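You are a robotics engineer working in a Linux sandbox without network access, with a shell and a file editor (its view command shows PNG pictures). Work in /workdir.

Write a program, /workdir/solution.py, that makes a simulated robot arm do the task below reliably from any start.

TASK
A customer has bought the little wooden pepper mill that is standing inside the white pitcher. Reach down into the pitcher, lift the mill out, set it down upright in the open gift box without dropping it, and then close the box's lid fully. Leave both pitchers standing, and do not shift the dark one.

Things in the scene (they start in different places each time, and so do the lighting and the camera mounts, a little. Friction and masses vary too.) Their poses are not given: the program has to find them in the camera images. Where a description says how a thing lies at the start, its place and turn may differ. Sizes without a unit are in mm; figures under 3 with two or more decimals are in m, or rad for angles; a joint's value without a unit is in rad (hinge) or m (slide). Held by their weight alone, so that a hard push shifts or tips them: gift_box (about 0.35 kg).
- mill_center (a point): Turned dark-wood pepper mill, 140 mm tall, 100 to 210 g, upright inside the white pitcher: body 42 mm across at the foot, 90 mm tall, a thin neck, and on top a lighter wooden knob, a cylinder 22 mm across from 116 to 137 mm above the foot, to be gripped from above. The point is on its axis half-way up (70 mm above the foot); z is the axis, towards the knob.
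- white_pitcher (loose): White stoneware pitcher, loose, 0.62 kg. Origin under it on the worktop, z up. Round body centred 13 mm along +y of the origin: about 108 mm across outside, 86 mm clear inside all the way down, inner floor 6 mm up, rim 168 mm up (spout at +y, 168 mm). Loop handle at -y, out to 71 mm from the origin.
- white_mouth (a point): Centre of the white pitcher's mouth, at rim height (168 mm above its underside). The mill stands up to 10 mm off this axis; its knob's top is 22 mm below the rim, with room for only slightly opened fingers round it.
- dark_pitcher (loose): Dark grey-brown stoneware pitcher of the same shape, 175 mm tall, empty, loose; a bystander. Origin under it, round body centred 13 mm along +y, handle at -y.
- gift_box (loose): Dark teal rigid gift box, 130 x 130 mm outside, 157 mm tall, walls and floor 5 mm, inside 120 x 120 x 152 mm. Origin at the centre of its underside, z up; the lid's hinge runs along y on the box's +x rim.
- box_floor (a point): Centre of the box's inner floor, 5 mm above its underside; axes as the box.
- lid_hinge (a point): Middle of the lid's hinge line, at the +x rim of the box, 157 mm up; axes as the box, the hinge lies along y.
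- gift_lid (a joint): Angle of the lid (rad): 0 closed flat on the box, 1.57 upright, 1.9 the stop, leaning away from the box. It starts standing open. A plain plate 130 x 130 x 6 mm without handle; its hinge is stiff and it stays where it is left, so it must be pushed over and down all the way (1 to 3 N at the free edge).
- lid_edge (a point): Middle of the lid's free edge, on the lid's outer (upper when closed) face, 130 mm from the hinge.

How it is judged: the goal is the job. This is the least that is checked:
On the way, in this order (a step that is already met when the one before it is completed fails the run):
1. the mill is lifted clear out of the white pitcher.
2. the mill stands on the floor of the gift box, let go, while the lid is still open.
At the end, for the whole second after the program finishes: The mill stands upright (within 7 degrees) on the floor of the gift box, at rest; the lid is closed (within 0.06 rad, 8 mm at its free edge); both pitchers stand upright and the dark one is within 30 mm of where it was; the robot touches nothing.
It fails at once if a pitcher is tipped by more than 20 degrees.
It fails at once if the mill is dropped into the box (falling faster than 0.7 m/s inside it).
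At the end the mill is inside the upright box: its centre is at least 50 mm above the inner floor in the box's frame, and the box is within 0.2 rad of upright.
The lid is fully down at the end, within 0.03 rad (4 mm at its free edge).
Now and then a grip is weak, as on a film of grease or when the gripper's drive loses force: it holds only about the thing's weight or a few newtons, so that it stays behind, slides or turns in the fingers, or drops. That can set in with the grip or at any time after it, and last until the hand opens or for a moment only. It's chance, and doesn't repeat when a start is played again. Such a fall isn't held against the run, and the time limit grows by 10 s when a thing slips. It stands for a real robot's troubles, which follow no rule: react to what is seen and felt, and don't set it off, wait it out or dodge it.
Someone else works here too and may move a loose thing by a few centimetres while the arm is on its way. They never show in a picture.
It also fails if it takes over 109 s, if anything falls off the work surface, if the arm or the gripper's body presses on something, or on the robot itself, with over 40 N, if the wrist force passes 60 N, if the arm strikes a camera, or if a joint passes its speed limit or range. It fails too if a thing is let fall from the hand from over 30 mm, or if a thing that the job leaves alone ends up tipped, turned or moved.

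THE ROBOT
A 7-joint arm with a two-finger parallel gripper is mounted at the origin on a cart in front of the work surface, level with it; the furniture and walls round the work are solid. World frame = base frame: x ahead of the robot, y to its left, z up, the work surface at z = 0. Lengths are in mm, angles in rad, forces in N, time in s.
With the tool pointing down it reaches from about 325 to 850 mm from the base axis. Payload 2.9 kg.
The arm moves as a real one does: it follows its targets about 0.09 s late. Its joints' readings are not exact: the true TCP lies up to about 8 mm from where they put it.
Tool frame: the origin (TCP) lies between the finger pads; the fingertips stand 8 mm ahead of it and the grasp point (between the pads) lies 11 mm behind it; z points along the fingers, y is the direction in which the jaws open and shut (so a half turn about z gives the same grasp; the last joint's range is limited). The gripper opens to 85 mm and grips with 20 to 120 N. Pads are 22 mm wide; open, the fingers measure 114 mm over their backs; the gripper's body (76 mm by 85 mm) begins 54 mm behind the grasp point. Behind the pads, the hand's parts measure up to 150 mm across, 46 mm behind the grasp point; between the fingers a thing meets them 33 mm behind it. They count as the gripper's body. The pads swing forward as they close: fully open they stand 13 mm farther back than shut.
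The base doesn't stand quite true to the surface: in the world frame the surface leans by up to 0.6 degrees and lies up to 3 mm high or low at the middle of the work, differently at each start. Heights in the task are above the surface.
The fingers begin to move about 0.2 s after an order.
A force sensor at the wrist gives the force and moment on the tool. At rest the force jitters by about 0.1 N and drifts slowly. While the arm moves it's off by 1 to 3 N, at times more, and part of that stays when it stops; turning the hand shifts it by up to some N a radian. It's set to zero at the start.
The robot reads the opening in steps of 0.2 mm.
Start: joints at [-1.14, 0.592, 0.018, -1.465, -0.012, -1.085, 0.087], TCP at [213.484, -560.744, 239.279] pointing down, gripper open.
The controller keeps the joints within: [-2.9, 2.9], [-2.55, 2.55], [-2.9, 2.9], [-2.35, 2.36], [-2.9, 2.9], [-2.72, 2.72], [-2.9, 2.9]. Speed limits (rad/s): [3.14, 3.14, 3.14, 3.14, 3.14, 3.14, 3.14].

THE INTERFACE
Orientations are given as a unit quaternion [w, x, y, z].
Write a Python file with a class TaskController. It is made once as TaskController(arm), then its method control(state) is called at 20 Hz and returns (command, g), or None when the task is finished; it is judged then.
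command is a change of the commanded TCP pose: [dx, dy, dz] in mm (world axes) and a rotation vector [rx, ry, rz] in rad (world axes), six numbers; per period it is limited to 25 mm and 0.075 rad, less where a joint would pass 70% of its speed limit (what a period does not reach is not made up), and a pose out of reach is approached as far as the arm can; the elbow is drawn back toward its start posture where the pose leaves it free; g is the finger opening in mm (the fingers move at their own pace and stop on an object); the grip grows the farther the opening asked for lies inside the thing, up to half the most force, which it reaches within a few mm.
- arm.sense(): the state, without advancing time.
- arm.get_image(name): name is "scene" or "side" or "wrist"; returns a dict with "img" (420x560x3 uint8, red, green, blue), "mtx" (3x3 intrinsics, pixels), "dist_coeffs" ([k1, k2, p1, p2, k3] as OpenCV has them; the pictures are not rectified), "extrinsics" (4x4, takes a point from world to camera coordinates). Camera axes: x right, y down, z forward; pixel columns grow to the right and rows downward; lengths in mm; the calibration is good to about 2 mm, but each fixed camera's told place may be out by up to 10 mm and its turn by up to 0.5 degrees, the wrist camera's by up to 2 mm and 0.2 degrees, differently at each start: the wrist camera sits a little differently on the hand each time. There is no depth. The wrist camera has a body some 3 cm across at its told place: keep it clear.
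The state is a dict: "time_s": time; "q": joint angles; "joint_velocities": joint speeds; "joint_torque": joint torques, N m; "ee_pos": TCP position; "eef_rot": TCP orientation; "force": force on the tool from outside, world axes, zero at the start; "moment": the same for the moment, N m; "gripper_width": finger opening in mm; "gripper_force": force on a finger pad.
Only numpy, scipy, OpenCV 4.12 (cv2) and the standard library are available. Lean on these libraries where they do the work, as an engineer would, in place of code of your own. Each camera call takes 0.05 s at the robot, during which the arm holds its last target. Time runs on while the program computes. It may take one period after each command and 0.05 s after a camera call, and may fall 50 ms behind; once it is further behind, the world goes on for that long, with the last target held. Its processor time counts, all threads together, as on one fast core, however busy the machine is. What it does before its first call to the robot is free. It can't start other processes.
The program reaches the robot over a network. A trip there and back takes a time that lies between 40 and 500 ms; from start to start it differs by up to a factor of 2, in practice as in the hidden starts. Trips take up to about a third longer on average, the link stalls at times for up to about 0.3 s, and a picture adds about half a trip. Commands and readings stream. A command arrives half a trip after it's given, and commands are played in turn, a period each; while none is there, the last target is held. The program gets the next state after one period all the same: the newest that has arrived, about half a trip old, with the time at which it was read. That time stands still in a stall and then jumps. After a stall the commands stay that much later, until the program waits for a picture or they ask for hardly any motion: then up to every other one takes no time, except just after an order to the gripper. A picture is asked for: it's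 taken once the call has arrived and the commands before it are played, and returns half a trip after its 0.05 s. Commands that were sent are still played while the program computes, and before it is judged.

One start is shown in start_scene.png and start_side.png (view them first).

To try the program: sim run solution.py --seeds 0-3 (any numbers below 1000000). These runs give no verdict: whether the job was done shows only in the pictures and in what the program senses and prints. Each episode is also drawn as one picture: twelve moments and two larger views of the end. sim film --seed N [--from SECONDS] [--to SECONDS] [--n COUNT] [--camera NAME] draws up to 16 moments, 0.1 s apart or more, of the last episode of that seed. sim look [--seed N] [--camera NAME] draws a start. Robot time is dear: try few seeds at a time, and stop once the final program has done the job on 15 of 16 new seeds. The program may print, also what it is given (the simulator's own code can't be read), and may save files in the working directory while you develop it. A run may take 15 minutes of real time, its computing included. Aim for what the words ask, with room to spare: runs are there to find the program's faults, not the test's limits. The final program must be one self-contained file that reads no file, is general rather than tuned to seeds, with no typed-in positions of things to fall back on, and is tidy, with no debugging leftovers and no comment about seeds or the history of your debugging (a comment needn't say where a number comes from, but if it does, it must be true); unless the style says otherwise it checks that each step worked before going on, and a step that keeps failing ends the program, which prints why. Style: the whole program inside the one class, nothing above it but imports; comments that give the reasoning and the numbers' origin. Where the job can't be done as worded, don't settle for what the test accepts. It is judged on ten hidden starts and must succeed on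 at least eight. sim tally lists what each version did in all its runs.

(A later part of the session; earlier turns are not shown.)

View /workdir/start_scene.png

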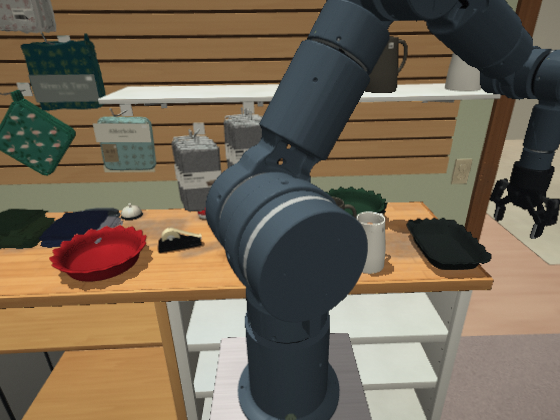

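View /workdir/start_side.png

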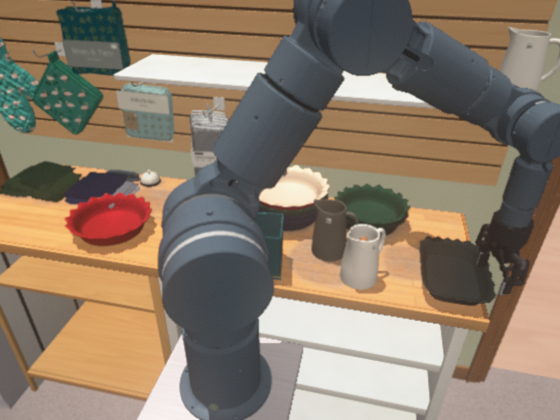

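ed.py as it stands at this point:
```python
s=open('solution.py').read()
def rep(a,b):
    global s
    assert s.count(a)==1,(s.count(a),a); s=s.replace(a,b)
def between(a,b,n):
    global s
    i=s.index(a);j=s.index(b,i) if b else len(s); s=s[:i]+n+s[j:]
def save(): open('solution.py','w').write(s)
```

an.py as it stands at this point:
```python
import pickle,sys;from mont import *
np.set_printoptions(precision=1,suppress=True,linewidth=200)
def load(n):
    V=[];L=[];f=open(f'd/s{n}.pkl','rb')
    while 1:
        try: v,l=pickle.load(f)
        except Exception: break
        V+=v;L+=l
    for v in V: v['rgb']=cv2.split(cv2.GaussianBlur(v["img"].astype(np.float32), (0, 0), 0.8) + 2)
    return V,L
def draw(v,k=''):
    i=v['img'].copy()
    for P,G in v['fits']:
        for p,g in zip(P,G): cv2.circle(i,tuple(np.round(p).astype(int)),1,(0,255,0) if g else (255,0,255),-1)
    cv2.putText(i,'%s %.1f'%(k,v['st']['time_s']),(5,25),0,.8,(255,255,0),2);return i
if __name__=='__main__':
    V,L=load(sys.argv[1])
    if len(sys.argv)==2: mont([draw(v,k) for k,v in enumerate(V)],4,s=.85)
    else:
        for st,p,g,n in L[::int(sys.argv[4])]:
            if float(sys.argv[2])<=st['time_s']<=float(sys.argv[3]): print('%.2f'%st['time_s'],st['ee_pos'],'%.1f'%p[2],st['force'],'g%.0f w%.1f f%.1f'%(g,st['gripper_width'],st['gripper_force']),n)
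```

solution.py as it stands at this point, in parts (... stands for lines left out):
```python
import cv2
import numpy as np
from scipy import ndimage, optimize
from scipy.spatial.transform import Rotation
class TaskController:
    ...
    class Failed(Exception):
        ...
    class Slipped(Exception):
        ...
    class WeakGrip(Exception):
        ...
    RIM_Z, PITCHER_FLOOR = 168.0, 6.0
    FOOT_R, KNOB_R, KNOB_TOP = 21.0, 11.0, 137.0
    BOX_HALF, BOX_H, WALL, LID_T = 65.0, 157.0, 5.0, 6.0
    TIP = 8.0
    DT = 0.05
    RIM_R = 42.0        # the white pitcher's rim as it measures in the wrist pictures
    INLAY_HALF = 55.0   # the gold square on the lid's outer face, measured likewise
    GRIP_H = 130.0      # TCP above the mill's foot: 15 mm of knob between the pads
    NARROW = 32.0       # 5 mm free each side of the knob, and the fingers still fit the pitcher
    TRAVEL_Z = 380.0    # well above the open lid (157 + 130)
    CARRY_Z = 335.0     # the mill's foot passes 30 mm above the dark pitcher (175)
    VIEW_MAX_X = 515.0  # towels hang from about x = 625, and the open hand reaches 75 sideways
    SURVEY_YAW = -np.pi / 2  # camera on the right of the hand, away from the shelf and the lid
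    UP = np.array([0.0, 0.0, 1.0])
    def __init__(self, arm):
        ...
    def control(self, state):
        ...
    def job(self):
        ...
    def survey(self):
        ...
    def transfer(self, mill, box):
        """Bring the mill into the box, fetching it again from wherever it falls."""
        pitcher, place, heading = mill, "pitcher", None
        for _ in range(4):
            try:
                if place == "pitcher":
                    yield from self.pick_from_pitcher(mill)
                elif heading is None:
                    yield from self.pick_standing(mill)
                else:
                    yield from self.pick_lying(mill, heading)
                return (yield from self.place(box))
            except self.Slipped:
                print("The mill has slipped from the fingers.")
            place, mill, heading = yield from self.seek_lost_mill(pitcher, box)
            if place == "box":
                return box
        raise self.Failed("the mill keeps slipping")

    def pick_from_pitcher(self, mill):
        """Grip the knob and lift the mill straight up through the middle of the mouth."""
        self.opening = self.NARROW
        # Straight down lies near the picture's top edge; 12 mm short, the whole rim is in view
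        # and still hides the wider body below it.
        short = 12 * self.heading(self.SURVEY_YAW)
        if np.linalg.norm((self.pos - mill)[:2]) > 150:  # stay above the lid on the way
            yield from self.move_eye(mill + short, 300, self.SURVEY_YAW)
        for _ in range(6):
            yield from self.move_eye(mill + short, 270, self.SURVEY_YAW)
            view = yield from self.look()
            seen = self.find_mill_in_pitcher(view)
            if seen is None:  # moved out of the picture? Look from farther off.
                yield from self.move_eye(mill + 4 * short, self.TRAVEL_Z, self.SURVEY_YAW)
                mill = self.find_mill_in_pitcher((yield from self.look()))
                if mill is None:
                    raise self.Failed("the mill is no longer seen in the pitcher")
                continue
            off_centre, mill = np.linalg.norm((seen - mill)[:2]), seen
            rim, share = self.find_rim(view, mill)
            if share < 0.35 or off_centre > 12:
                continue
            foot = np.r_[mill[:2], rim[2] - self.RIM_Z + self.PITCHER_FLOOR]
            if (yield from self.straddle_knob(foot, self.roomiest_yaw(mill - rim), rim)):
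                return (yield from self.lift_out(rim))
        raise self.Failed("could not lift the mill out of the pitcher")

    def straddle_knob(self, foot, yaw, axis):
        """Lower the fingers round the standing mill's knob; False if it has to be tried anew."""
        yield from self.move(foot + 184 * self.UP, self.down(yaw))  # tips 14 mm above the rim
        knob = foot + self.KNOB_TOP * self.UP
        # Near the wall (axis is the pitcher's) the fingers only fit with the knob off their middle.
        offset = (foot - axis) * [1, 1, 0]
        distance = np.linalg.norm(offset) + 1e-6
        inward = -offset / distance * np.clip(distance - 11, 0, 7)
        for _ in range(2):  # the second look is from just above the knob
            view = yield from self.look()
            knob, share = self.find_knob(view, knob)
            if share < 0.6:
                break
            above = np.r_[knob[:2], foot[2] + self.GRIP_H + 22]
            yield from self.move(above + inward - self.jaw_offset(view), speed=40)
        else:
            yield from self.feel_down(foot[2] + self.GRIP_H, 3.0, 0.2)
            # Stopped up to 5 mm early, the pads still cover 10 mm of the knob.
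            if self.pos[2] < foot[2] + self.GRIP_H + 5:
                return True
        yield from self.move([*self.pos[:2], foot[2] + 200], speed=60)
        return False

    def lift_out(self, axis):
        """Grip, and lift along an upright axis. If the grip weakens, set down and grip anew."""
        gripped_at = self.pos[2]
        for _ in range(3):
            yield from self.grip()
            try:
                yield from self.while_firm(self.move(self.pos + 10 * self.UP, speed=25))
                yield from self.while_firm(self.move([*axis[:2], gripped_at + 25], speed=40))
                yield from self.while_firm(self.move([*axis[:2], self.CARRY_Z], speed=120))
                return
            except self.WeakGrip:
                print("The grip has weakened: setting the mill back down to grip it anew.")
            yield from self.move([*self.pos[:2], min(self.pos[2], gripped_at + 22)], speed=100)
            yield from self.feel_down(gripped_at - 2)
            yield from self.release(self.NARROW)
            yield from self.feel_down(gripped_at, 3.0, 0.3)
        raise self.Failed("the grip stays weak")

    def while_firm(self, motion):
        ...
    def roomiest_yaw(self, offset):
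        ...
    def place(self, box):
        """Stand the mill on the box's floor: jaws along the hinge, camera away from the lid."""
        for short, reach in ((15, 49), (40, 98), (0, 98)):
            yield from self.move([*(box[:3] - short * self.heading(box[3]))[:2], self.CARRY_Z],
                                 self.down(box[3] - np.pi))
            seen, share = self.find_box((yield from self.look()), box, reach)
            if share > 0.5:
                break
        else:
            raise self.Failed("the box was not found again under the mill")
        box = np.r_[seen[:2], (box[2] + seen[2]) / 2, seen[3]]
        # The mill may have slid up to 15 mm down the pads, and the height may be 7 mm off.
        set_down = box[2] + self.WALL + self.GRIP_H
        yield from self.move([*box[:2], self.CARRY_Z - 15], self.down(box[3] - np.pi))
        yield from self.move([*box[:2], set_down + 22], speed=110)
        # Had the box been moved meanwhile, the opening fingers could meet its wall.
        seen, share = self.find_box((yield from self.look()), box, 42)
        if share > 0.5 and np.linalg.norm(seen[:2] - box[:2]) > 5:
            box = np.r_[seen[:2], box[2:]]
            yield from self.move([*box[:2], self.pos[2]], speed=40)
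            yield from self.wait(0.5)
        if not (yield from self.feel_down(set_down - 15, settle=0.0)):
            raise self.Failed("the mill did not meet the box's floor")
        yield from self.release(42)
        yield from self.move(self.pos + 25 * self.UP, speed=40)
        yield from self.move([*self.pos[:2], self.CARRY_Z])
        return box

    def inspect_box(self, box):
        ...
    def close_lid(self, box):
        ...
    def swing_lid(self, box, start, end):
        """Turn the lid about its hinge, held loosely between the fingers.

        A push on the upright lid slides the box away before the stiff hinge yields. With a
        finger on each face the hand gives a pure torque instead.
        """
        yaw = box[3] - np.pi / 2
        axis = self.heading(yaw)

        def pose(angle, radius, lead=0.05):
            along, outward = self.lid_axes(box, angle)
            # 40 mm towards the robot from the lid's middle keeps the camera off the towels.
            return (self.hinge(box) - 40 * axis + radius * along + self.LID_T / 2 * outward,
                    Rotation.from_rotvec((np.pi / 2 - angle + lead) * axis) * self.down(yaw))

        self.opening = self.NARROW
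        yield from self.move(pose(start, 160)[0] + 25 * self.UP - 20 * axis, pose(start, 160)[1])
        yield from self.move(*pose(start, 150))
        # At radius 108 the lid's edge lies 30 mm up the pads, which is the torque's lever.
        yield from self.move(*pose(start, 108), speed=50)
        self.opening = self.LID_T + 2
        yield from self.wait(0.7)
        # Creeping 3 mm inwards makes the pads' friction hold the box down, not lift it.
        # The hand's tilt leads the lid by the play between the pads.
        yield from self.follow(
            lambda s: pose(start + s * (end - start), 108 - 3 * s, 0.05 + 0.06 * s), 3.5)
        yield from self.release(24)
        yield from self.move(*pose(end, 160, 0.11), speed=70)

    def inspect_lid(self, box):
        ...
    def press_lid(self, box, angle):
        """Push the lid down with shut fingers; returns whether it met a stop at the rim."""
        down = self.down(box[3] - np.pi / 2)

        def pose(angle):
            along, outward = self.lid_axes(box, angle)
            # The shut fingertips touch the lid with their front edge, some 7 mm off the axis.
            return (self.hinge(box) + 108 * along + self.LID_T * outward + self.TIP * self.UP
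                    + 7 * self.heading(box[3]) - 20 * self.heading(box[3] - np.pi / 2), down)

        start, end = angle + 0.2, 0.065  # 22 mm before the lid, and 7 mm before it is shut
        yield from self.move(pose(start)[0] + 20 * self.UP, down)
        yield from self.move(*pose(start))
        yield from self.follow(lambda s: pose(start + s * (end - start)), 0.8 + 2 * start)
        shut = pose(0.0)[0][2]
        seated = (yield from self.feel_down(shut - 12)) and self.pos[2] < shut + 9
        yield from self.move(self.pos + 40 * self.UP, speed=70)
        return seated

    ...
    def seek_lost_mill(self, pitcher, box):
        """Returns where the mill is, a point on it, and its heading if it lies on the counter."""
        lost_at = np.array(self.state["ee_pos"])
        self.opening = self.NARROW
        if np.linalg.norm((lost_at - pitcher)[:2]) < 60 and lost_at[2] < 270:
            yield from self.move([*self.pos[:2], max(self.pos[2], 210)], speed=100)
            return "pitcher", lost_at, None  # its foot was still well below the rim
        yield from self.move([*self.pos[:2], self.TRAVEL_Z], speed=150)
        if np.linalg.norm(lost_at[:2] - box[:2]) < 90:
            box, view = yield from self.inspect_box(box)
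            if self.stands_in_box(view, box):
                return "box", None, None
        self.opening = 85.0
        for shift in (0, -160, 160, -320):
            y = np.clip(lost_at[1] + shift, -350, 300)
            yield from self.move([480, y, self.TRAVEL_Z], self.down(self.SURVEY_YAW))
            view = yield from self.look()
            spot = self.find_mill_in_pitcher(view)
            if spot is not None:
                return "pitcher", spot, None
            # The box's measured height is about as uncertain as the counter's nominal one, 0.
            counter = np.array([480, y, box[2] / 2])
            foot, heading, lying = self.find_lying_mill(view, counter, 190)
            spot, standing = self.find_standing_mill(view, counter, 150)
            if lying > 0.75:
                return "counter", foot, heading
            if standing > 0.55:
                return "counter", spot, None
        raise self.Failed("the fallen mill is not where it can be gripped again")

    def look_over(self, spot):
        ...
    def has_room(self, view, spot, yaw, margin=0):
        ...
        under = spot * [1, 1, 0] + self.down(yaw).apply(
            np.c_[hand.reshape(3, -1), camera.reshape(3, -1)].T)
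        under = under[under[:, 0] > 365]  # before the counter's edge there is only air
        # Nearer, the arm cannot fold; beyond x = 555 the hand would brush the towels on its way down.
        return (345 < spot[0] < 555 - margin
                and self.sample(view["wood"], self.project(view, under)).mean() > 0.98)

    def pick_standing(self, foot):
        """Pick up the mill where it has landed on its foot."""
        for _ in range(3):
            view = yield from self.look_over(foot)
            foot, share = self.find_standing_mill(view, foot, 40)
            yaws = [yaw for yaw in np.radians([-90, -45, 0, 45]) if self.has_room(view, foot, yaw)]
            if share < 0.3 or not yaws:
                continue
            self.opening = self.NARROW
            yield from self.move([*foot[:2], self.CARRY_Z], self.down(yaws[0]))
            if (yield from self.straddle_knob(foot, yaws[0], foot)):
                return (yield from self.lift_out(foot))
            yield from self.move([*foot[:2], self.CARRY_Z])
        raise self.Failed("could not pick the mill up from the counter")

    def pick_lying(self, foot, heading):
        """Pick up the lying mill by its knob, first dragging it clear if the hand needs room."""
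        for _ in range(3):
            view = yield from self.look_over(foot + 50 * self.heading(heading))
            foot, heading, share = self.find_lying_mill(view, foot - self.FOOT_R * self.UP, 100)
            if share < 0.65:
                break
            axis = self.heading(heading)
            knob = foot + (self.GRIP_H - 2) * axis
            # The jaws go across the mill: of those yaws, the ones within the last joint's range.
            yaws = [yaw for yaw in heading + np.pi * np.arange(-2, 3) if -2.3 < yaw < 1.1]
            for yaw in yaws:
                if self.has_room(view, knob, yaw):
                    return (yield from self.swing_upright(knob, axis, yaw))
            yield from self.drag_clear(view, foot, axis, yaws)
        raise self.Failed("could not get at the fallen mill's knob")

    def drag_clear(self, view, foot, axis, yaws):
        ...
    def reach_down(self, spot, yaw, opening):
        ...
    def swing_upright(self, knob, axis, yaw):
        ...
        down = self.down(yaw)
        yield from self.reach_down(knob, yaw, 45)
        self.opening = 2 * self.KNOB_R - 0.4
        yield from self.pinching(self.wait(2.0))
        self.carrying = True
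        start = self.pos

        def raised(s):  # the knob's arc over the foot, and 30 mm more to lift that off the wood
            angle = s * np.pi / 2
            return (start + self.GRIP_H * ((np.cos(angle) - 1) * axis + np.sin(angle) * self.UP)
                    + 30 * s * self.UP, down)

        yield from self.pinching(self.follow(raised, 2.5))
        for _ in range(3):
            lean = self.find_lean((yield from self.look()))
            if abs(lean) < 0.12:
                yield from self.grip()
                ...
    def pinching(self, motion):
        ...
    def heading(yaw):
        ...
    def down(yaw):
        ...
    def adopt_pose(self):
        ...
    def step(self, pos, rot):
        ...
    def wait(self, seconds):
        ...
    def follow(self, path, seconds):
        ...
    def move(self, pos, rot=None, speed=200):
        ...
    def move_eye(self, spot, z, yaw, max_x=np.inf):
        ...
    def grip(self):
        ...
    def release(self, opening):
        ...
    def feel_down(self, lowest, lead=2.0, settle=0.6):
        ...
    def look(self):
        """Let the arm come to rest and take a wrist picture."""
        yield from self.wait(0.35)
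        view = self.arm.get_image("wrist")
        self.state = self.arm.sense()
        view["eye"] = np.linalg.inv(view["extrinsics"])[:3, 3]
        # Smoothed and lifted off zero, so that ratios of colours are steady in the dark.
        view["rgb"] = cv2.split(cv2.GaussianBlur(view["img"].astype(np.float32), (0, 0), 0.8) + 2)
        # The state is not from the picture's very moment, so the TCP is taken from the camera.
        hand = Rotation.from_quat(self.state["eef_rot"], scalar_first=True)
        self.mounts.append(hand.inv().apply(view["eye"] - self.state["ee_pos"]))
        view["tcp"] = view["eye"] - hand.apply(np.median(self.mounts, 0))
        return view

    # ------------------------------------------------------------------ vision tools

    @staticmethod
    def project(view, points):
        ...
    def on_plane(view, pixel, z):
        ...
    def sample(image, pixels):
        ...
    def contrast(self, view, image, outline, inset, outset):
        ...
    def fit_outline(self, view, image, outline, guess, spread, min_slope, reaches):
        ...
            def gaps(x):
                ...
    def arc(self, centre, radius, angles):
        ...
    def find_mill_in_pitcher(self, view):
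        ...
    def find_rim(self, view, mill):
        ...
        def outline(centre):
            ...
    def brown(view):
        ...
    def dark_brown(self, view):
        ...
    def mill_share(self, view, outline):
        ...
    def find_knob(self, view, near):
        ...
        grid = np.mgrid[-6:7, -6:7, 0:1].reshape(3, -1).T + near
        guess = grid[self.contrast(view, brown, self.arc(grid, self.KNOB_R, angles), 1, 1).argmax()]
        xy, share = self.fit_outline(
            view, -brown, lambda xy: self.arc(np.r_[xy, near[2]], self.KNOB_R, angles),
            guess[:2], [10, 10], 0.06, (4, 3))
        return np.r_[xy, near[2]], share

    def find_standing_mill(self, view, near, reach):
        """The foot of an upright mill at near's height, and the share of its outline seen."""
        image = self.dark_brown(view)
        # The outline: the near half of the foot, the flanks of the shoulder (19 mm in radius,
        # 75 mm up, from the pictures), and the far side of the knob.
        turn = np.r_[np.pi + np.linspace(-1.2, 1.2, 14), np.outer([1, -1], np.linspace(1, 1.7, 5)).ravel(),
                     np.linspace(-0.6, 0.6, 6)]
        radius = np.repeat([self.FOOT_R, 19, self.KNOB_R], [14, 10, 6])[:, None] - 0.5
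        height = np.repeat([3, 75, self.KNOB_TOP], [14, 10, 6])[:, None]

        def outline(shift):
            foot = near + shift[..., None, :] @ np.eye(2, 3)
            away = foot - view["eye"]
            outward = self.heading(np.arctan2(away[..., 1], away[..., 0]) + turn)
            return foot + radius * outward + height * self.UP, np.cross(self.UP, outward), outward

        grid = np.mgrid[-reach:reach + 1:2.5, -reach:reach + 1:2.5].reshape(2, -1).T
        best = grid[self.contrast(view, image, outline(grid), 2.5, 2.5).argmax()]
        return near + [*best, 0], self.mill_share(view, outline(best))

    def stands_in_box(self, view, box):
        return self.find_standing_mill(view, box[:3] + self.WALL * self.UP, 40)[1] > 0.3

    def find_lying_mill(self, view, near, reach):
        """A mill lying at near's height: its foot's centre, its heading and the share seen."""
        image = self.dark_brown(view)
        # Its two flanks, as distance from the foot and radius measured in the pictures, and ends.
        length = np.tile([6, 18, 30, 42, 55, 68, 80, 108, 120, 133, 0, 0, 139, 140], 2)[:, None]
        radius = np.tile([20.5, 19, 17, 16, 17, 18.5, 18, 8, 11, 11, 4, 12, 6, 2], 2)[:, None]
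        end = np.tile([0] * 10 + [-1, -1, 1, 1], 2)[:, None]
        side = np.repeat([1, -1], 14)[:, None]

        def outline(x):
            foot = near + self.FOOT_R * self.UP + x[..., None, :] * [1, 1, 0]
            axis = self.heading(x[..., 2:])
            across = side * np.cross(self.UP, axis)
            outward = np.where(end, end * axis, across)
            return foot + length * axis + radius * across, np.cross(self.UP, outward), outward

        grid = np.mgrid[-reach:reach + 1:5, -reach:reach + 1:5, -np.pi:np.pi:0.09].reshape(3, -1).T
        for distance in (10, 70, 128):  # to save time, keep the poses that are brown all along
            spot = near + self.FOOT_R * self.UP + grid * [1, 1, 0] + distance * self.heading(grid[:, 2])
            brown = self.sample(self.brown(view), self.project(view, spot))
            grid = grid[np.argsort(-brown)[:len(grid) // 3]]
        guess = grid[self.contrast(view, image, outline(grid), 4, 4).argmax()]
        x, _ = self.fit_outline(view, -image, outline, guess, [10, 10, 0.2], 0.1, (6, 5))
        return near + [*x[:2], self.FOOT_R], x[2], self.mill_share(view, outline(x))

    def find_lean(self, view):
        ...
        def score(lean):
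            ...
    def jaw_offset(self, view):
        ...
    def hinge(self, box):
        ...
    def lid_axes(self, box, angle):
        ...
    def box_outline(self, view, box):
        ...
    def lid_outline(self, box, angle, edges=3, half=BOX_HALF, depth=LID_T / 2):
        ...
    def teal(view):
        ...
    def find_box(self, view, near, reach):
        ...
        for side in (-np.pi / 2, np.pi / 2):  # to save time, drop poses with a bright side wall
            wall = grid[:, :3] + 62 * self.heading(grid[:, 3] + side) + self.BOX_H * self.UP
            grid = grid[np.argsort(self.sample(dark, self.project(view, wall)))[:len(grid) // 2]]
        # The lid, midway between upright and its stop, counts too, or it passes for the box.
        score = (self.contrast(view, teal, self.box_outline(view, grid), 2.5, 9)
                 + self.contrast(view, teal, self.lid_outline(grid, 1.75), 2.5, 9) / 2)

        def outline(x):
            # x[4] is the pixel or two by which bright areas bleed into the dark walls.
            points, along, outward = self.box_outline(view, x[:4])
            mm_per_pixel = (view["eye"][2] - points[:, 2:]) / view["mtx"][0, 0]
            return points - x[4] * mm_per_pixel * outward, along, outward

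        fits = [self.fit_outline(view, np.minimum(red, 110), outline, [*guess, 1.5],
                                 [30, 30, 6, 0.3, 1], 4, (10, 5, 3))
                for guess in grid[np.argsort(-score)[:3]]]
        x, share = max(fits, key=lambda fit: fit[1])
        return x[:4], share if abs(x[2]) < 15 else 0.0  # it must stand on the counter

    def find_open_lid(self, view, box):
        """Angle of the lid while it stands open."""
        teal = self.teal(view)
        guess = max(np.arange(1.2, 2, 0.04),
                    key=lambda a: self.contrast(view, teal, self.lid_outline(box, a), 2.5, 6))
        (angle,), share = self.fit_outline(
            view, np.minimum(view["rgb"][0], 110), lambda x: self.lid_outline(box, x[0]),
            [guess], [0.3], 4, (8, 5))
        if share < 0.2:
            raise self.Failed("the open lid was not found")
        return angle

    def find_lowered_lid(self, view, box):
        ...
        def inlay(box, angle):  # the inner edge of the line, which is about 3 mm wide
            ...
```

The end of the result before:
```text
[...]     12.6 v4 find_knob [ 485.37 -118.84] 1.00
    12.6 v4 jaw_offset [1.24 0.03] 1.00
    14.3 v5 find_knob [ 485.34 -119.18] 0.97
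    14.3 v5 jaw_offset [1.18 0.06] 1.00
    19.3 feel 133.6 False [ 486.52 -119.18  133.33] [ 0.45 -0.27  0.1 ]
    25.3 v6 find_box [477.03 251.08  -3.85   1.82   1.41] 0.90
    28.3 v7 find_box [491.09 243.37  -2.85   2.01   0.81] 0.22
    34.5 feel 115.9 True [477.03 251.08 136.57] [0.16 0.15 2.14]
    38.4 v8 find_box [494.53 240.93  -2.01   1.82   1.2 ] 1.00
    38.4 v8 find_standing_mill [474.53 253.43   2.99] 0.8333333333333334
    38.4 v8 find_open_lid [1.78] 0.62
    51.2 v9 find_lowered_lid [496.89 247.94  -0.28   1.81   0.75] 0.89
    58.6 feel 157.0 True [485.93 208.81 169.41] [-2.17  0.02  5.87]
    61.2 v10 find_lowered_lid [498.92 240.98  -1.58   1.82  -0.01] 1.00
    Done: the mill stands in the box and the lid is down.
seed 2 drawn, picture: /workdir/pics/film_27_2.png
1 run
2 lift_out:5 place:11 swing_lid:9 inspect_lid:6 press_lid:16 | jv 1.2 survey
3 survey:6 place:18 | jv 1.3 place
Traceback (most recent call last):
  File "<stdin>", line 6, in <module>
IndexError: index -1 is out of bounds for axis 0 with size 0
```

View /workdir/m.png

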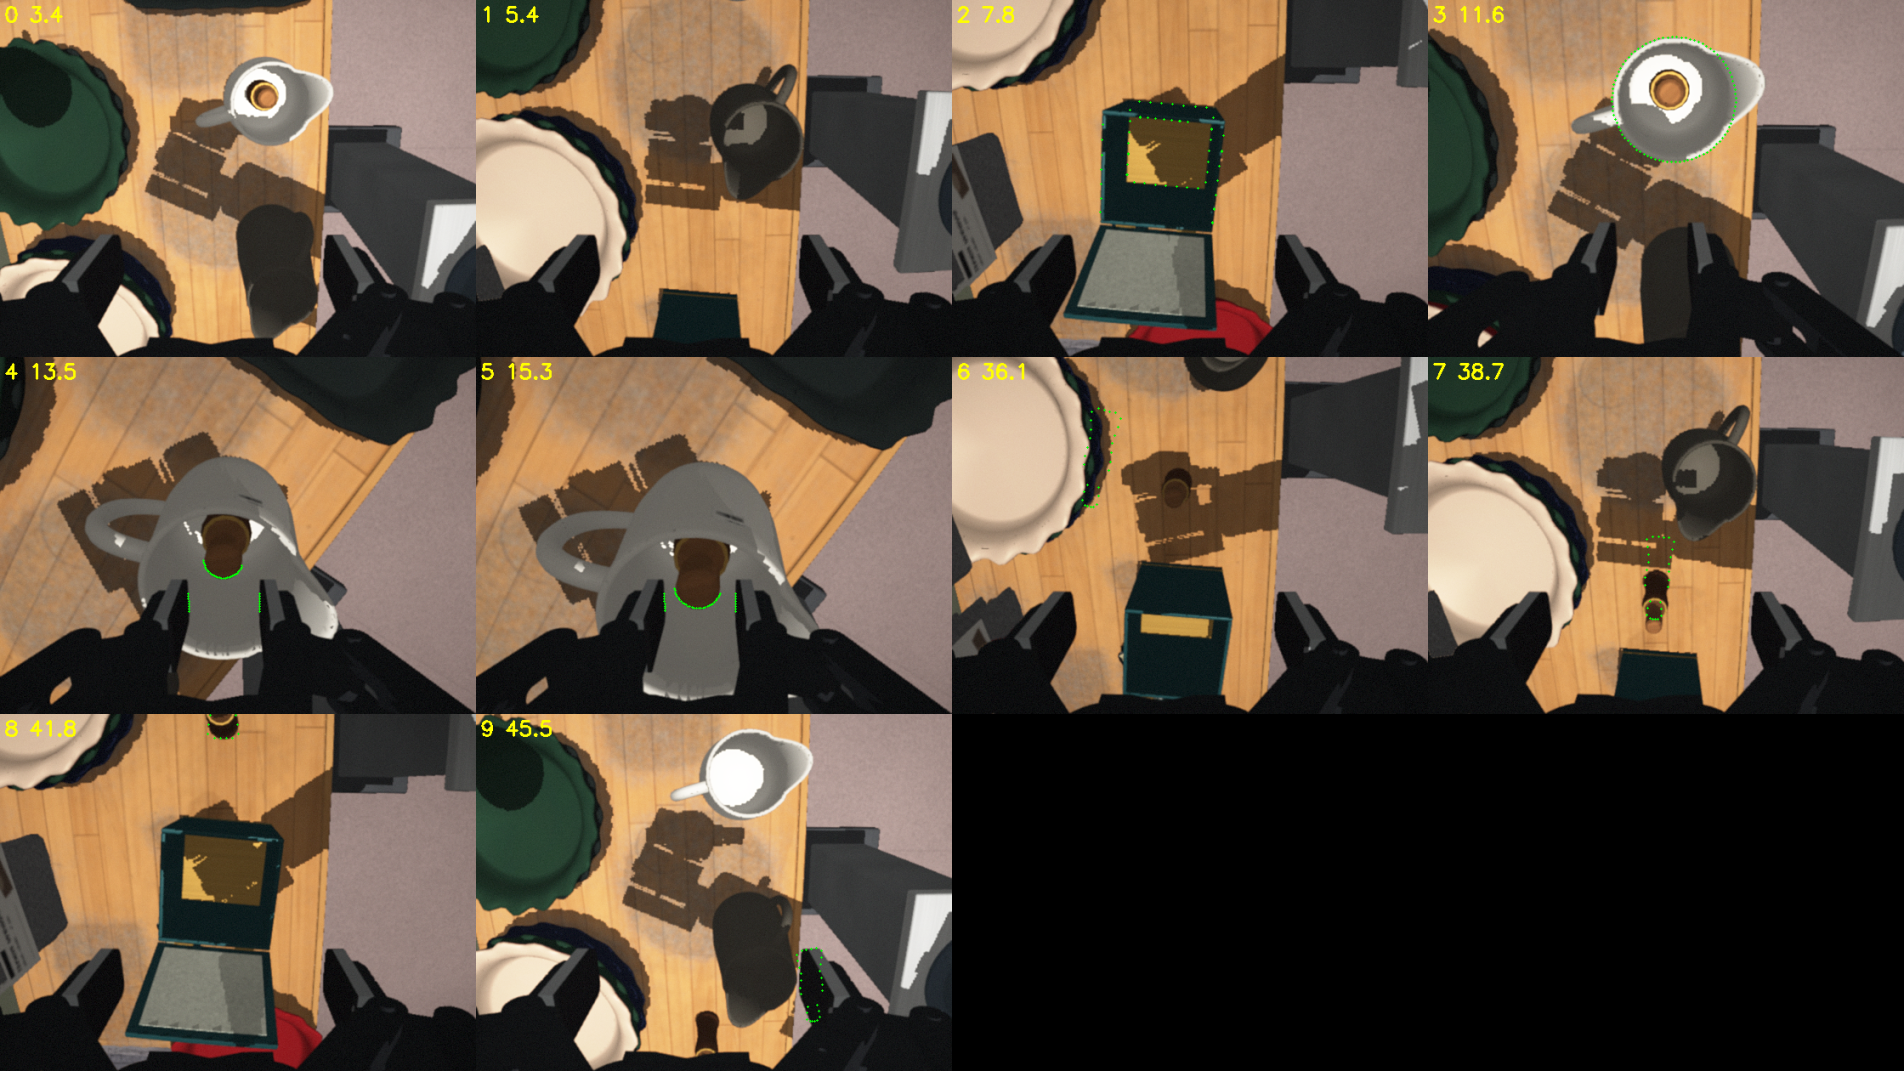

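```bash
cd /workdir; cp d/s2.pkl d/s2d.pkl; python3 - <<'E'
from ed import *
rep('''        self.state = self.arm.sense()
''','''        self.state = self.arm.sense()
''')
rep('''hand.apply(np.median(self.mounts, 0))
        return view''','''hand.apply(np.median(self.mounts, 0))
        # At rest the arm is within a few mm of its target, unless a command was cut short.
        if np.linalg.norm(self.state["ee_pos"] - self.pos) > 7:
            yield from self.wait(1.0)
            self.adopt_pose()
        return view''')
rep('''        self.opening = self.NARROW
        yield from self.move(pose(start, 160)''','''        self.opening = 42.0
        yield from self.move(pose(start, 160)''')
rep("self.LID_T + 2\n        yield from self.wait(0.7)","self.LID_T + 2\n        yield from self.wait(0.8)")
rep('''        yield from self.follow(
            lambda s: pose(start + s * (end - start), 108 - 3 * s, 0.05 + 0.06 * s), 3.5)
        yield from self.release(24)
        yield from self.move(*pose(end, 160, 0.11), speed=70)
''','''        for command in self.follow(
                lambda s: pose(start + s * (end - start), 108 - 3 * s, 0.05 + 0.04 * s), 3.5):
            yield command
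            if self.state["gripper_force"] > 25:  # jammed: let go before the box is levered over
                break
        yield from self.release(24)
        yield from self.move(self.pos - 55 * self.rot.apply(self.UP), speed=70)
''')
rep("abs(lean) < 0.12:","abs(lean) < 0.17:  # from that little it settles on its foot when let go")
rep('''        def raised(s):  # the knob's arc over the foot, and 30 mm more to lift that off the wood
            angle = s * np.pi / 2
            return (start + self.GRIP_H * ((np.cos(angle) - 1) * axis + np.sin(angle) * self.UP)
                    + 30 * s * self.UP, down)
''','''        def raised(s):  # an arc half-way towards the foot, which ends 30 mm above the wood
            angle = s * np.pi / 2
            return (start + self.GRIP_H / 2 * (np.cos(angle) - 1) * axis
                    + (self.GRIP_H + 15) * np.sin(angle) * self.UP, down)
''')
rep("self.feel_down(set_down - 15, settle=0.0)","self.feel_down(set_down - 15, lead=2.4, settle=0.0)")
rep("GRIP_H, 3.0, 0.2)","GRIP_H, lead=3.0, settle=0.2)");rep("(gripped_at, 3.0, 0.3)","(gripped_at, lead=3.0, settle=0.3)");rep("- 4, 3.0)","- 4, lead=3.0)")
between("    def pick_standing","    def pick_lying","")
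rep('''                elif heading is None:
                    yield from self.pick_standing(mill)
''','')
between("            foot, heading, lying =",'        raise self.Failed("the fallen mill is not','''            foot, heading, share = self.find_lying_mill(view, counter, 190)
            if share > 0.7:
                return "counter", foot, heading
''')
between("    def find_standing_mill","    def find_lying_mill",'''    def stands_in_box(self, view, box):
        """Whether the outline of an upright mill is seen anywhere on the box's floor."""
        # The outline: the near half of the foot, the flanks of the shoulder (19 mm in radius,
        # 75 mm up, from the pictures), and the far side of the knob.
        flank = np.linspace(1, 1.7, 5)
        turn = np.r_[np.pi + np.linspace(-1.2, 1.2, 14), flank, -flank, np.linspace(-0.6, 0.6, 6)]
        radius = np.repeat([self.FOOT_R, 19, self.KNOB_R], [14, 10, 6])[:, None]
        height = np.repeat([3, 75, self.KNOB_TOP], [14, 10, 6])[:, None] + self.WALL

        def outline(foot):
            foot = foot[..., None, :]
            away = foot - view["eye"]
            outward = self.heading(np.arctan2(away[..., 1], away[..., 0]) + turn)
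            return foot + radius * outward + height * self.UP, np.cross(self.UP, outward), outward

        grid = np.mgrid[-40:41:2, -40:41:2, 0:1].reshape(3, -1).T + box[:3]
        best = grid[self.contrast(view, self.dark_brown(view), outline(grid), 2.5, 2.5).argmax()]
        # A standing mill shows half or more (its brass collar is not brown), a bare floor none.
        return self.mill_share(view, outline(best)) > 0.25

''')
between("\n        def outline(x):\n            # x[4] is","    def find_open_lid",'''        return max((self.fit_box(view, guess) for guess in grid[np.argsort(-score)[:3]]),
                   key=lambda fit: fit[1])

    def find_box_close_up(self, view, box):
        """The box within 45 mm of where it was, seen with the fingers down in its mouth."""
        grid = np.mgrid[-45:46:3, -45:46:3, 0:1, -0.1:0.11:0.05].reshape(4, -1).T + box
        dark = -np.minimum(view["rgb"][0], 110)
        score = self.contrast(view, dark, self.box_outline(view, grid), 2.5, 3)
        return self.fit_box(view, grid[score.argmax()])

    def fit_box(self, view, guess):
        """Refine a guess of the box; returns it and the share of its outline that fits."""
        def outline(x):
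            # x[4] is the pixel or two by which bright areas bleed into the dark walls.
            points, along, outward = self.box_outline(view, x[:4])
            mm_per_pixel = (view["eye"][2] - points[:, 2:]) / view["mtx"][0, 0]
            return points - x[4] * mm_per_pixel * outward, along, outward

        x, share = self.fit_outline(view, np.minimum(view["rgb"][0], 110), outline, [*guess, 1.5],
                                    [30, 30, 6, 0.3, 1], 4, (10, 5, 3))
        return x[:4], (share if abs(x[2]) < 15 else 0.0)  # it must stand on the counter

''')
rep('''self.find_box((yield from self.look()), box, 42)
        if share > 0.5 and''','''self.find_box_close_up((yield from self.look()), box)
        if share > 0.35 and''')
save()
E
sed -i 's/find_standing_mill=_p(.find_standing_mill.);/mill_share=_p("mill_share");/; s/if n not in(.find_box.,/if n not in("fit_box",/' hook.py
python3 - <<'E'
from an import *
import solution
s=solution.TaskController.__new__(solution.TaskController)
for n in '1b 2b 3b 4b 5b 6b 7b 2d'.split():
    V,L=load(n);e=[]
    for v in V:
        p=[l for l in L if l[0]['time_s']<v['st']['time_s']-.01 and 'look' in l[3]][-1][1];e.append(np.linalg.norm(p-v['st']['ee_pos']))
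    print(n,np.array(e),'swing pad %.0f'%max([0]+[l[0]['gripper_force'] for l in L if 'swing' in l[3]]),'carry',min([99]+[l[0]['gripper_force'] for l in L if 'while_firm' in l[3]]))
np.set_printoptions(precision=2)
print(s.find_box_close_up(load('2d')[0][7],np.array([477,251,-4,1.82])),s.find_box_close_up(load('5c')[0][12],np.array([450,261,1,1.53])))
ms=s.mill_share;s.mill_share=lambda *a:(print(ms(*a),end=' '),ms(*a))[1]
for n in '2b 4b 5b 6b 7b'.split():
    V=load(n)[0]
    for k in (2,7): s.stands_in_box(V[k],s.find_box(V[k],V[k]['tcp'],133)[0])
E
```

```bash
cd /workdir; sed -n 1,420p solution.py; awk 'length>100{print FILENAME":"FNR": "length}' solution.py
```

```text
1b [0.5 1.6 1.1 1.6 2.5 0.8 2.6 1.4 3.  2.1 1.2 0.8 2.3 2.1] swing pad 16 carry 99
2b [3.8 1.5 1.1 2.7 1.4 0.9 0.9 1.3 1.8 1. ] swing pad 8 carry 58.610231567411525
3b [3.9 1.4 0.9 2.4 2.8 0.9 1.2] swing pad 0 carry 56.33267687080661
4b [3.8 1.5 1.1 1.3 1.4 1.2 0.9 0.9 1.7 1.7] swing pad 6 carry 58.604873761651106
5b [9.5 1.4 1.1 1.6 2.8 0.9 1.  0.9 1.  1.2] swing pad 7 carry 58.61717953230254
6b [6.3 1.5 0.7 2.  1.4 0.9 0.7 0.5 1.8 1.9] swing pad 7 carry 58.49650860764086
7b [6.1 1.4 1.2 2.2 2.7 1.  1.2 0.9 1.6 1.8] swing pad 8 carry 58.666195697151124
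2d [3.8 1.5 1.1 2.3 1.4 1.7 0.8 2.5 0.9 1.2 1.5] swing pad 9 carry 58.5684844655043
(array([494.56, 241.97,  -4.54,   1.82]), np.float64(0.673469387755102)) (array([430.52, 281.17,  -4.61,   1.54]), np.float64(0.6530612244897959))
0.0 0.7 0.0 0.7 0.0 0.36666666666666664 0.0 0.5333333333333333 0.0 0.3333333333333333
```

```text
import cv2
import numpy as np
from scipy import ndimage, optimize
from scipy.spatial.transform import Rotation


class TaskController:
    """Moves the pepper mill from the white pitcher into the gift box and shuts the lid.

    The arm hides the work from both fixed cameras, so all is found with the wrist camera, by
    fitting the things' known outlines to the pictures. Each thing is looked at again just before
    it is touched: that cancels most of the joints' error and notices if someone has moved it.

    The job is a generator that yields one command per period. Units are mm, rad, N and s.
    A box is [x, y, z, yaw]: the centre of its underside and the heading of its hinge side.
    The hand's yaw is the heading of the tool's x axis, the side on which the camera sits.
    """

    class Failed(Exception):
        """The job cannot go on; the message says why."""

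    class Slipped(Exception):
        """The mill has left the fingers."""

    class WeakGrip(Exception):
        """The fingers still have the mill, but have lost their force."""

    # Sizes from the task description.
    RIM_Z, PITCHER_FLOOR = 168.0, 6.0
    FOOT_R, KNOB_R, KNOB_TOP = 21.0, 11.0, 137.0
    BOX_HALF, BOX_H, WALL, LID_T = 65.0, 157.0, 5.0, 6.0
    TIP = 8.0
    DT = 0.05

    RIM_R = 42.0        # the white pitcher's rim as it measures in the wrist pictures
    INLAY_HALF = 55.0   # the gold square on the lid's outer face, measured likewise
    GRIP_H = 130.0      # TCP above the mill's foot: 15 mm of knob between the pads
    NARROW = 32.0       # 5 mm free each side of the knob, and the fingers still fit the pitcher
    TRAVEL_Z = 380.0    # well above the open lid (157 + 130)
    CARRY_Z = 335.0     # the mill's foot passes 30 mm above the dark pitcher (175)
    VIEW_MAX_X = 515.0  # towels hang from about x = 625, and the open hand reaches 75 sideways
    SURVEY_YAW = -np.pi / 2  # camera on the right of the hand, away from the shelf and the lid
    UP = np.array([0.0, 0.0, 1.0])

    def __init__(self, arm):
        cv2.setNumThreads(1)
        self.arm = arm
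        self.state = arm.sense()
        self.adopt_pose()
        self.opening = 85.0
        self.carrying = False
        self.mounts = []  # the camera's place in the tool frame, as each picture tells it
        self.steps = self.job()

    def control(self, state):
        self.state = state
        return next(self.steps, None)

    # ------------------------------------------------------------------ the job

    def job(self):
        try:
            mill, box = yield from self.survey()
            box = yield from self.transfer(mill, box)
            yield from self.close_lid(box)
            print("Done: the mill stands in the box and the lid is down.")
        except self.Failed as why:
            print("Stopped:", why)

    def survey(self):
        """Sweep along the free strip of counter between its front edge and the shelf."""
        yield from self.move([480, -290, self.TRAVEL_Z], self.down(self.SURVEY_YAW), 250)
        # The first reading is up to 4 mm off the arm's target; once it has moved and settled
        # the two agree.
        yield from self.wait(1.0)
        views = [(yield from self.look())]
        self.adopt_pose()
        for y in (-110, 215):
            yield from self.move([480, y, self.TRAVEL_Z], self.down(self.SURVEY_YAW), 250)
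            views.append((yield from self.look()))

        sightings = []
        for view in views:
            spot = self.find_mill_in_pitcher(view)
            if spot is not None:
                sightings.append((np.linalg.norm(spot - view["eye"]), spot))
        if not sightings:
            raise self.Failed("no mill in a white pitcher was seen")
        box, share = self.find_box(views[-1], self.pos, 133)
        if share < 0.6:
            box, _ = yield from self.inspect_box(box)
        return min(sightings, key=lambda sighting: sighting[0])[1], box

    def transfer(self, mill, box):
        """Bring the mill into the box, fetching it again from wherever it falls."""
        pitcher, place, heading = mill, "pitcher", None
        for _ in range(4):
            try:
                if place == "pitcher":
                    yield from self.pick_from_pitcher(mill)
                else:
                    yield from self.pick_lying(mill, heading)
                return (yield from self.place(box))
            except self.Slipped:
                print("The mill has slipped from the fingers.")
            place, mill, heading = yield from self.seek_lost_mill(pitcher, box)
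            if place == "box":
                return box
        raise self.Failed("the mill keeps slipping")

    def pick_from_pitcher(self, mill):
        """Grip the knob and lift the mill straight up through the middle of the mouth."""
        self.opening = self.NARROW
        # Straight down lies near the picture's top edge; 12 mm short, the whole rim is in view
        # and still hides the wider body below it.
        short = 12 * self.heading(self.SURVEY_YAW)
        if np.linalg.norm((self.pos - mill)[:2]) > 150:  # stay above the lid on the way
            yield from self.move_eye(mill + short, 300, self.SURVEY_YAW)
        for _ in range(6):
            yield from self.move_eye(mill + short, 270, self.SURVEY_YAW)
            view = yield from self.look()
            seen = self.find_mill_in_pitcher(view)
            if seen is None:  # moved out of the picture? Look from farther off.
                yield from self.move_eye(mill + 4 * short, self.TRAVEL_Z, self.SURVEY_YAW)
                mill = self.find_mill_in_pitcher((yield from self.look()))
                if mill is None:
                    raise self.Failed("the mill is no longer seen in the pitcher")
                continue
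            off_centre, mill = np.linalg.norm((seen - mill)[:2]), seen
            rim, share = self.find_rim(view, mill)
            if share < 0.35 or off_centre > 12:
                continue
            foot = np.r_[mill[:2], rim[2] - self.RIM_Z + self.PITCHER_FLOOR]
            if (yield from self.straddle_knob(foot, self.roomiest_yaw(mill - rim), rim)):
                return (yield from self.lift_out(rim))
        raise self.Failed("could not lift the mill out of the pitcher")

    def straddle_knob(self, foot, yaw, axis):
        """Lower the fingers round the standing mill's knob; False if it has to be tried anew."""
        yield from self.move(foot + 184 * self.UP, self.down(yaw))  # tips 14 mm above the rim
        knob = foot + self.KNOB_TOP * self.UP
        # Near the wall (axis is the pitcher's) the fingers only fit with the knob off their middle.
        offset = (foot - axis) * [1, 1, 0]
        distance = np.linalg.norm(offset) + 1e-6
        inward = -offset / distance * np.clip(distance - 11, 0, 7)
        for _ in range(2):  # the second look is from just above the knob
            view = yield from self.look()
            knob, share = self.find_knob(view, knob)
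            if share < 0.6:
                break
            above = np.r_[knob[:2], foot[2] + self.GRIP_H + 22]
            yield from self.move(above + inward - self.jaw_offset(view), speed=40)
        else:
            yield from self.feel_down(foot[2] + self.GRIP_H, lead=3.0, settle=0.2)
            # Stopped up to 5 mm early, the pads still cover 10 mm of the knob.
            if self.pos[2] < foot[2] + self.GRIP_H + 5:
                return True
        yield from self.move([*self.pos[:2], foot[2] + 200], speed=60)
        return False

    def lift_out(self, axis):
        """Grip, and lift along an upright axis. If the grip weakens, set down and grip anew."""
        gripped_at = self.pos[2]
        for _ in range(3):
            yield from self.grip()
            try:
                yield from self.while_firm(self.move(self.pos + 10 * self.UP, speed=25))
                yield from self.while_firm(self.move([*axis[:2], gripped_at + 25], speed=40))
                yield from self.while_firm(self.move([*axis[:2], self.CARRY_Z], speed=120))
                return
            except self.WeakGrip:
                print("The grip has weakened: setting the mill back down to grip it anew.")
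            yield from self.move([*self.pos[:2], min(self.pos[2], gripped_at + 22)], speed=100)
            yield from self.feel_down(gripped_at - 2)
            yield from self.release(self.NARROW)
            yield from self.feel_down(gripped_at, lead=3.0, settle=0.3)
        raise self.Failed("the grip stays weak")

    def while_firm(self, motion):
        """Pass a motion on while the pads press with over 35 N (a sound grip reads 59 N)."""
        for command in motion:
            yield command
            if self.state["gripper_force"] < 35:
                raise self.WeakGrip

    def roomiest_yaw(self, offset):
        """Jaws square to the mill's offset from the pitcher's axis leave both fingers room."""
        yaws = np.radians(np.arange(-150, 21, 5))  # within the last joint's range
        along_jaws = abs(offset[0] * np.sin(yaws) - offset[1] * np.cos(yaws))
        return yaws[np.argmin(along_jaws + 2 * abs(yaws - self.SURVEY_YAW))]

    def place(self, box):
        """Stand the mill on the box's floor: jaws along the hinge, camera away from the lid."""
        for short, reach in ((15, 49), (40, 98), (0, 98)):
            yield from self.move([*(box[:3] - short * self.heading(box[3]))[:2], self.CARRY_Z],
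                                 self.down(box[3] - np.pi))
            seen, share = self.find_box((yield from self.look()), box, reach)
            if share > 0.5:
                break
        else:
            raise self.Failed("the box was not found again under the mill")
        box = np.r_[seen[:2], (box[2] + seen[2]) / 2, seen[3]]
        # The mill may have slid up to 15 mm down the pads, and the height may be 7 mm off.
        set_down = box[2] + self.WALL + self.GRIP_H
        yield from self.move([*box[:2], self.CARRY_Z - 15], self.down(box[3] - np.pi))
        yield from self.move([*box[:2], set_down + 22], speed=110)
        # Had the box been moved meanwhile, the opening fingers could meet its wall.
        seen, share = self.find_box_close_up((yield from self.look()), box)
        if share > 0.35 and np.linalg.norm(seen[:2] - box[:2]) > 5:
            box = np.r_[seen[:2], box[2:]]
            yield from self.move([*box[:2], self.pos[2]], speed=40)
            yield from self.wait(0.5)
        if not (yield from self.feel_down(set_down - 15, lead=2.4, settle=0.0)):
            raise self.Failed("the mill did not meet the box's floor")
        yield from self.release(42)
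        yield from self.move(self.pos + 25 * self.UP, speed=40)
        yield from self.move([*self.pos[:2], self.CARRY_Z])
        return box

    def inspect_box(self, box):
        """Measure the open box from above; returns it and the picture."""
        self.opening = 85.0
        for short, reach in ((30, 63), (55, 133), (10, 133)):
            spot = box[:3] - short * self.heading(box[3])
            yield from self.move_eye(spot, self.TRAVEL_Z, box[3] - np.pi, self.VIEW_MAX_X)
            view = yield from self.look()
            seen, share = self.find_box(view, box, reach)
            if share > 0.55:
                return seen, view
        raise self.Failed("the open gift box was not found")

    def close_lid(self, box):
        """Swing the lid well past upright, then press it down."""
        for _ in range(3):
            box, view = yield from self.inspect_box(box)
            if not self.stands_in_box(view, box):
                raise self.Failed("the mill does not stand upright in the box")
            yield from self.swing_lid(box, self.find_open_lid(view, box), 0.85)
            box, angle = yield from self.inspect_lid(box)
            if angle < 1.25:
                break
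        else:
            raise self.Failed("the lid would not swing past upright")
        for _ in range(3):
            seated = yield from self.press_lid(box, angle)
            box, angle = yield from self.inspect_lid(box)
            # The hard stop is the fine check; the picture shows that it was the shut lid.
            if seated and angle < 0.12:
                return
        raise self.Failed("the lid would not go fully down")

    def swing_lid(self, box, start, end):
        """Turn the lid about its hinge, held loosely between the fingers.

        A push on the upright lid slides the box away before the stiff hinge yields. With a
        finger on each face the hand gives a pure torque instead.
        """
        yaw = box[3] - np.pi / 2
        axis = self.heading(yaw)

        def pose(angle, radius, lead=0.05):
            along, outward = self.lid_axes(box, angle)
            # 40 mm towards the robot from the lid's middle keeps the camera off the towels.
            return (self.hinge(box) - 40 * axis + radius * along + self.LID_T / 2 * outward,
                    Rotation.from_rotvec((np.pi / 2 - angle + lead) * axis) * self.down(yaw))

        self.opening = 42.0
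        yield from self.move(pose(start, 160)[0] + 25 * self.UP - 20 * axis, pose(start, 160)[1])
        yield from self.move(*pose(start, 150))
        # At radius 108 the lid's edge lies 30 mm up the pads, which is the torque's lever.
        yield from self.move(*pose(start, 108), speed=50)
        self.opening = self.LID_T + 2
        yield from self.wait(0.8)
        # Creeping 3 mm inwards makes the pads' friction hold the box down, not lift it.
        # The hand's tilt leads the lid by the play between the pads.
        for command in self.follow(
                lambda s: pose(start + s * (end - start), 108 - 3 * s, 0.05 + 0.04 * s), 3.5):
            yield command
            if self.state["gripper_force"] > 25:  # jammed: let go before the box is levered over
                break
        yield from self.release(24)
        yield from self.move(self.pos - 55 * self.rot.apply(self.UP), speed=70)

    def inspect_lid(self, box):
        """Measure the box and its lid's angle from above, once the lid has been swung over."""
        self.opening = 0.0
        yaw = box[3] - np.pi / 2
        spot = box[:3] + 35 * self.heading(yaw) + 20 * self.heading(box[3])
        yield from self.move_eye(spot, 350, yaw, self.VIEW_MAX_X - 15)
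        return self.find_lowered_lid((yield from self.look()), box)

    def press_lid(self, box, angle):
        """Push the lid down with shut fingers; returns whether it met a stop at the rim."""
        down = self.down(box[3] - np.pi / 2)

        def pose(angle):
            along, outward = self.lid_axes(box, angle)
            # The shut fingertips touch the lid with their front edge, some 7 mm off the axis.
            return (self.hinge(box) + 108 * along + self.LID_T * outward + self.TIP * self.UP
                    + 7 * self.heading(box[3]) - 20 * self.heading(box[3] - np.pi / 2), down)

        start, end = angle + 0.2, 0.065  # 22 mm before the lid, and 7 mm before it is shut
        yield from self.move(pose(start)[0] + 20 * self.UP, down)
        yield from self.move(*pose(start))
        yield from self.follow(lambda s: pose(start + s * (end - start)), 0.8 + 2 * start)
        shut = pose(0.0)[0][2]
        seated = (yield from self.feel_down(shut - 12)) and self.pos[2] < shut + 9
        yield from self.move(self.pos + 40 * self.UP, speed=70)
        return seated

    # ------------------------------------------------------------------ after a fall

    def seek_lost_mill(self, pitcher, box):
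        """Returns where the mill is, a point on it, and its heading if it lies on the counter."""
        lost_at = np.array(self.state["ee_pos"])
        self.opening = self.NARROW
        if np.linalg.norm((lost_at - pitcher)[:2]) < 60 and lost_at[2] < 270:
            yield from self.move([*self.pos[:2], max(self.pos[2], 210)], speed=100)
            return "pitcher", lost_at, None  # its foot was still well below the rim
        yield from self.move([*self.pos[:2], self.TRAVEL_Z], speed=150)
        if np.linalg.norm(lost_at[:2] - box[:2]) < 90:
            box, view = yield from self.inspect_box(box)
            if self.stands_in_box(view, box):
                return "box", None, None
        self.opening = 85.0
        for shift in (0, -160, 160, -320):
            y = np.clip(lost_at[1] + shift, -350, 300)
            yield from self.move([480, y, self.TRAVEL_Z], self.down(self.SURVEY_YAW))
            view = yield from self.look()
            spot = self.find_mill_in_pitcher(view)
            if spot is not None:
                return "pitcher", spot, None
            # The box's measured height is about as uncertain as the counter's nominal one, 0.
            counter = np.array([480, y, box[2] / 2])
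            foot, heading, share = self.find_lying_mill(view, counter, 190)
            if share > 0.7:
                return "counter", foot, heading
        raise self.Failed("the fallen mill is not where it can be gripped again")

    def look_over(self, spot):
        """A picture of the counter with the spot well inside it."""
        self.opening = 85.0
        yield from self.move_eye(spot + 80 * self.heading(self.SURVEY_YAW), self.TRAVEL_Z,
                                 self.SURVEY_YAW, self.VIEW_MAX_X)
        view = yield from self.look()
        red, green, blue = view["rgb"]
        view["wood"] = ((blue < 0.7 * red) & (green > 0.4 * red)).astype(np.float32)
        return view

    def has_room(self, view, spot, yaw, margin=0):
        """Whether hand and camera, lowered at the spot, have only wood under them."""
        hand = np.mgrid[-45 - margin:45 + margin:10j, -70 - margin:70 + margin:15j, 0:1]
        camera = np.mgrid[55:95 + margin:5j, -15 - margin:30 + margin:5j, 0:1]
        under = spot * [1, 1, 0] + self.down(yaw).apply(
            np.c_[hand.reshape(3, -1), camera.reshape(3, -1)].T)
        under = under[under[:, 0] > 365]  # before the counter's edge there is only air
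        # Nearer, the arm cannot fold; beyond x = 555 the hand would brush the towels on its way down.
        return (345 < spot[0] < 555 - margin
                and self.sample(view["wood"], self.project(view, under)).mean() > 0.98)

    def pick_lying(self, foot, heading):
        """Pick up the lying mill by its knob, first dragging it clear if the hand needs room."""
        for _ in range(3):
            view = yield from self.look_over(foot + 50 * self.heading(heading))
            foot, heading, share = self.find_lying_mill(view, foot - self.FOOT_R * self.UP, 100)
            if share < 0.65:
                break
            axis = self.heading(heading)
            knob = foot + (self.GRIP_H - 2) * axis
            # The jaws go across the mill: of those yaws, the ones within the last joint's range.
            yaws = [yaw for yaw in heading + np.pi * np.arange(-2, 3) if -2.3 < yaw < 1.1]
            for yaw in yaws:
                if self.has_room(view, knob, yaw):
                    return (yield from self.swing_upright(knob, axis, yaw))
            yield from self.drag_clear(view, foot, axis, yaws)
        raise self.Failed("could not get at the fallen mill's knob")

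    def drag_clear(self, view, foot, axis, yaws):
        """Take the lying mill by its body and slide it the shortest way that frees the knob."""
        knob = foot + self.GRIP_H * axis
        grips = [(foot + length * axis, yaw) for length in (50, 72, 28) for yaw in yaws
                 if self.has_room(view, foot + length * axis, yaw)]
        shifts = np.mgrid[-120:121:15, -120:121:15, 0:1].reshape(3, -1).T
        for shift in sorted(shifts, key=np.linalg.norm):
            for body, yaw in grips:
                if (min(foot[0], knob[0]) + shift[0] > 385  # well back from the counter's edge
                        and self.has_room(view, knob + shift, yaw, 8)
                        and self.has_room(view, body + shift, yaw)):
                    yield from self.reach_down(body, yaw, 60)
                    yield from self.grip()
                    yield from self.move(self.pos + 4 * self.UP)
                    yield from self.move(self.pos + shift, speed=80)
                    yield from self.move(self.pos - 3 * self.UP)
                    yield from self.release(60)
                    yield from self.move([*self.pos[:2], self.CARRY_Z])
                    return
        raise self.Failed("there is no room for the hand round the fallen mill")

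    def reach_down(self, spot, yaw, opening):
        """Bring the open fingers straight down round a point on the lying mill's axis."""
        self.opening = opening
        yield from self.move([*spot[:2], self.CARRY_Z], self.down(yaw))
        yield from self.move(spot + 3 * self.UP, speed=170)
        yield from self.feel_down(spot[2] - 4, lead=3.0)

    def swing_upright(self, knob, axis, yaw):
        """Lift the lying mill by its knob, pinched so lightly that its weight swings it upright."""
        down = self.down(yaw)
        yield from self.reach_down(knob, yaw, 45)
        self.opening = 2 * self.KNOB_R - 0.4
        yield from self.pinching(self.wait(2.0))
        self.carrying = True
        start = self.pos

        def raised(s):  # an arc half-way towards the foot, which ends 30 mm above the wood
            angle = s * np.pi / 2
            return (start + self.GRIP_H / 2 * (np.cos(angle) - 1) * axis
                    + (self.GRIP_H + 15) * np.sin(angle) * self.UP, down)

        yield from self.pinching(self.follow(raised, 2.5))
solution.py:357: 102
solution.py:705: 104
```

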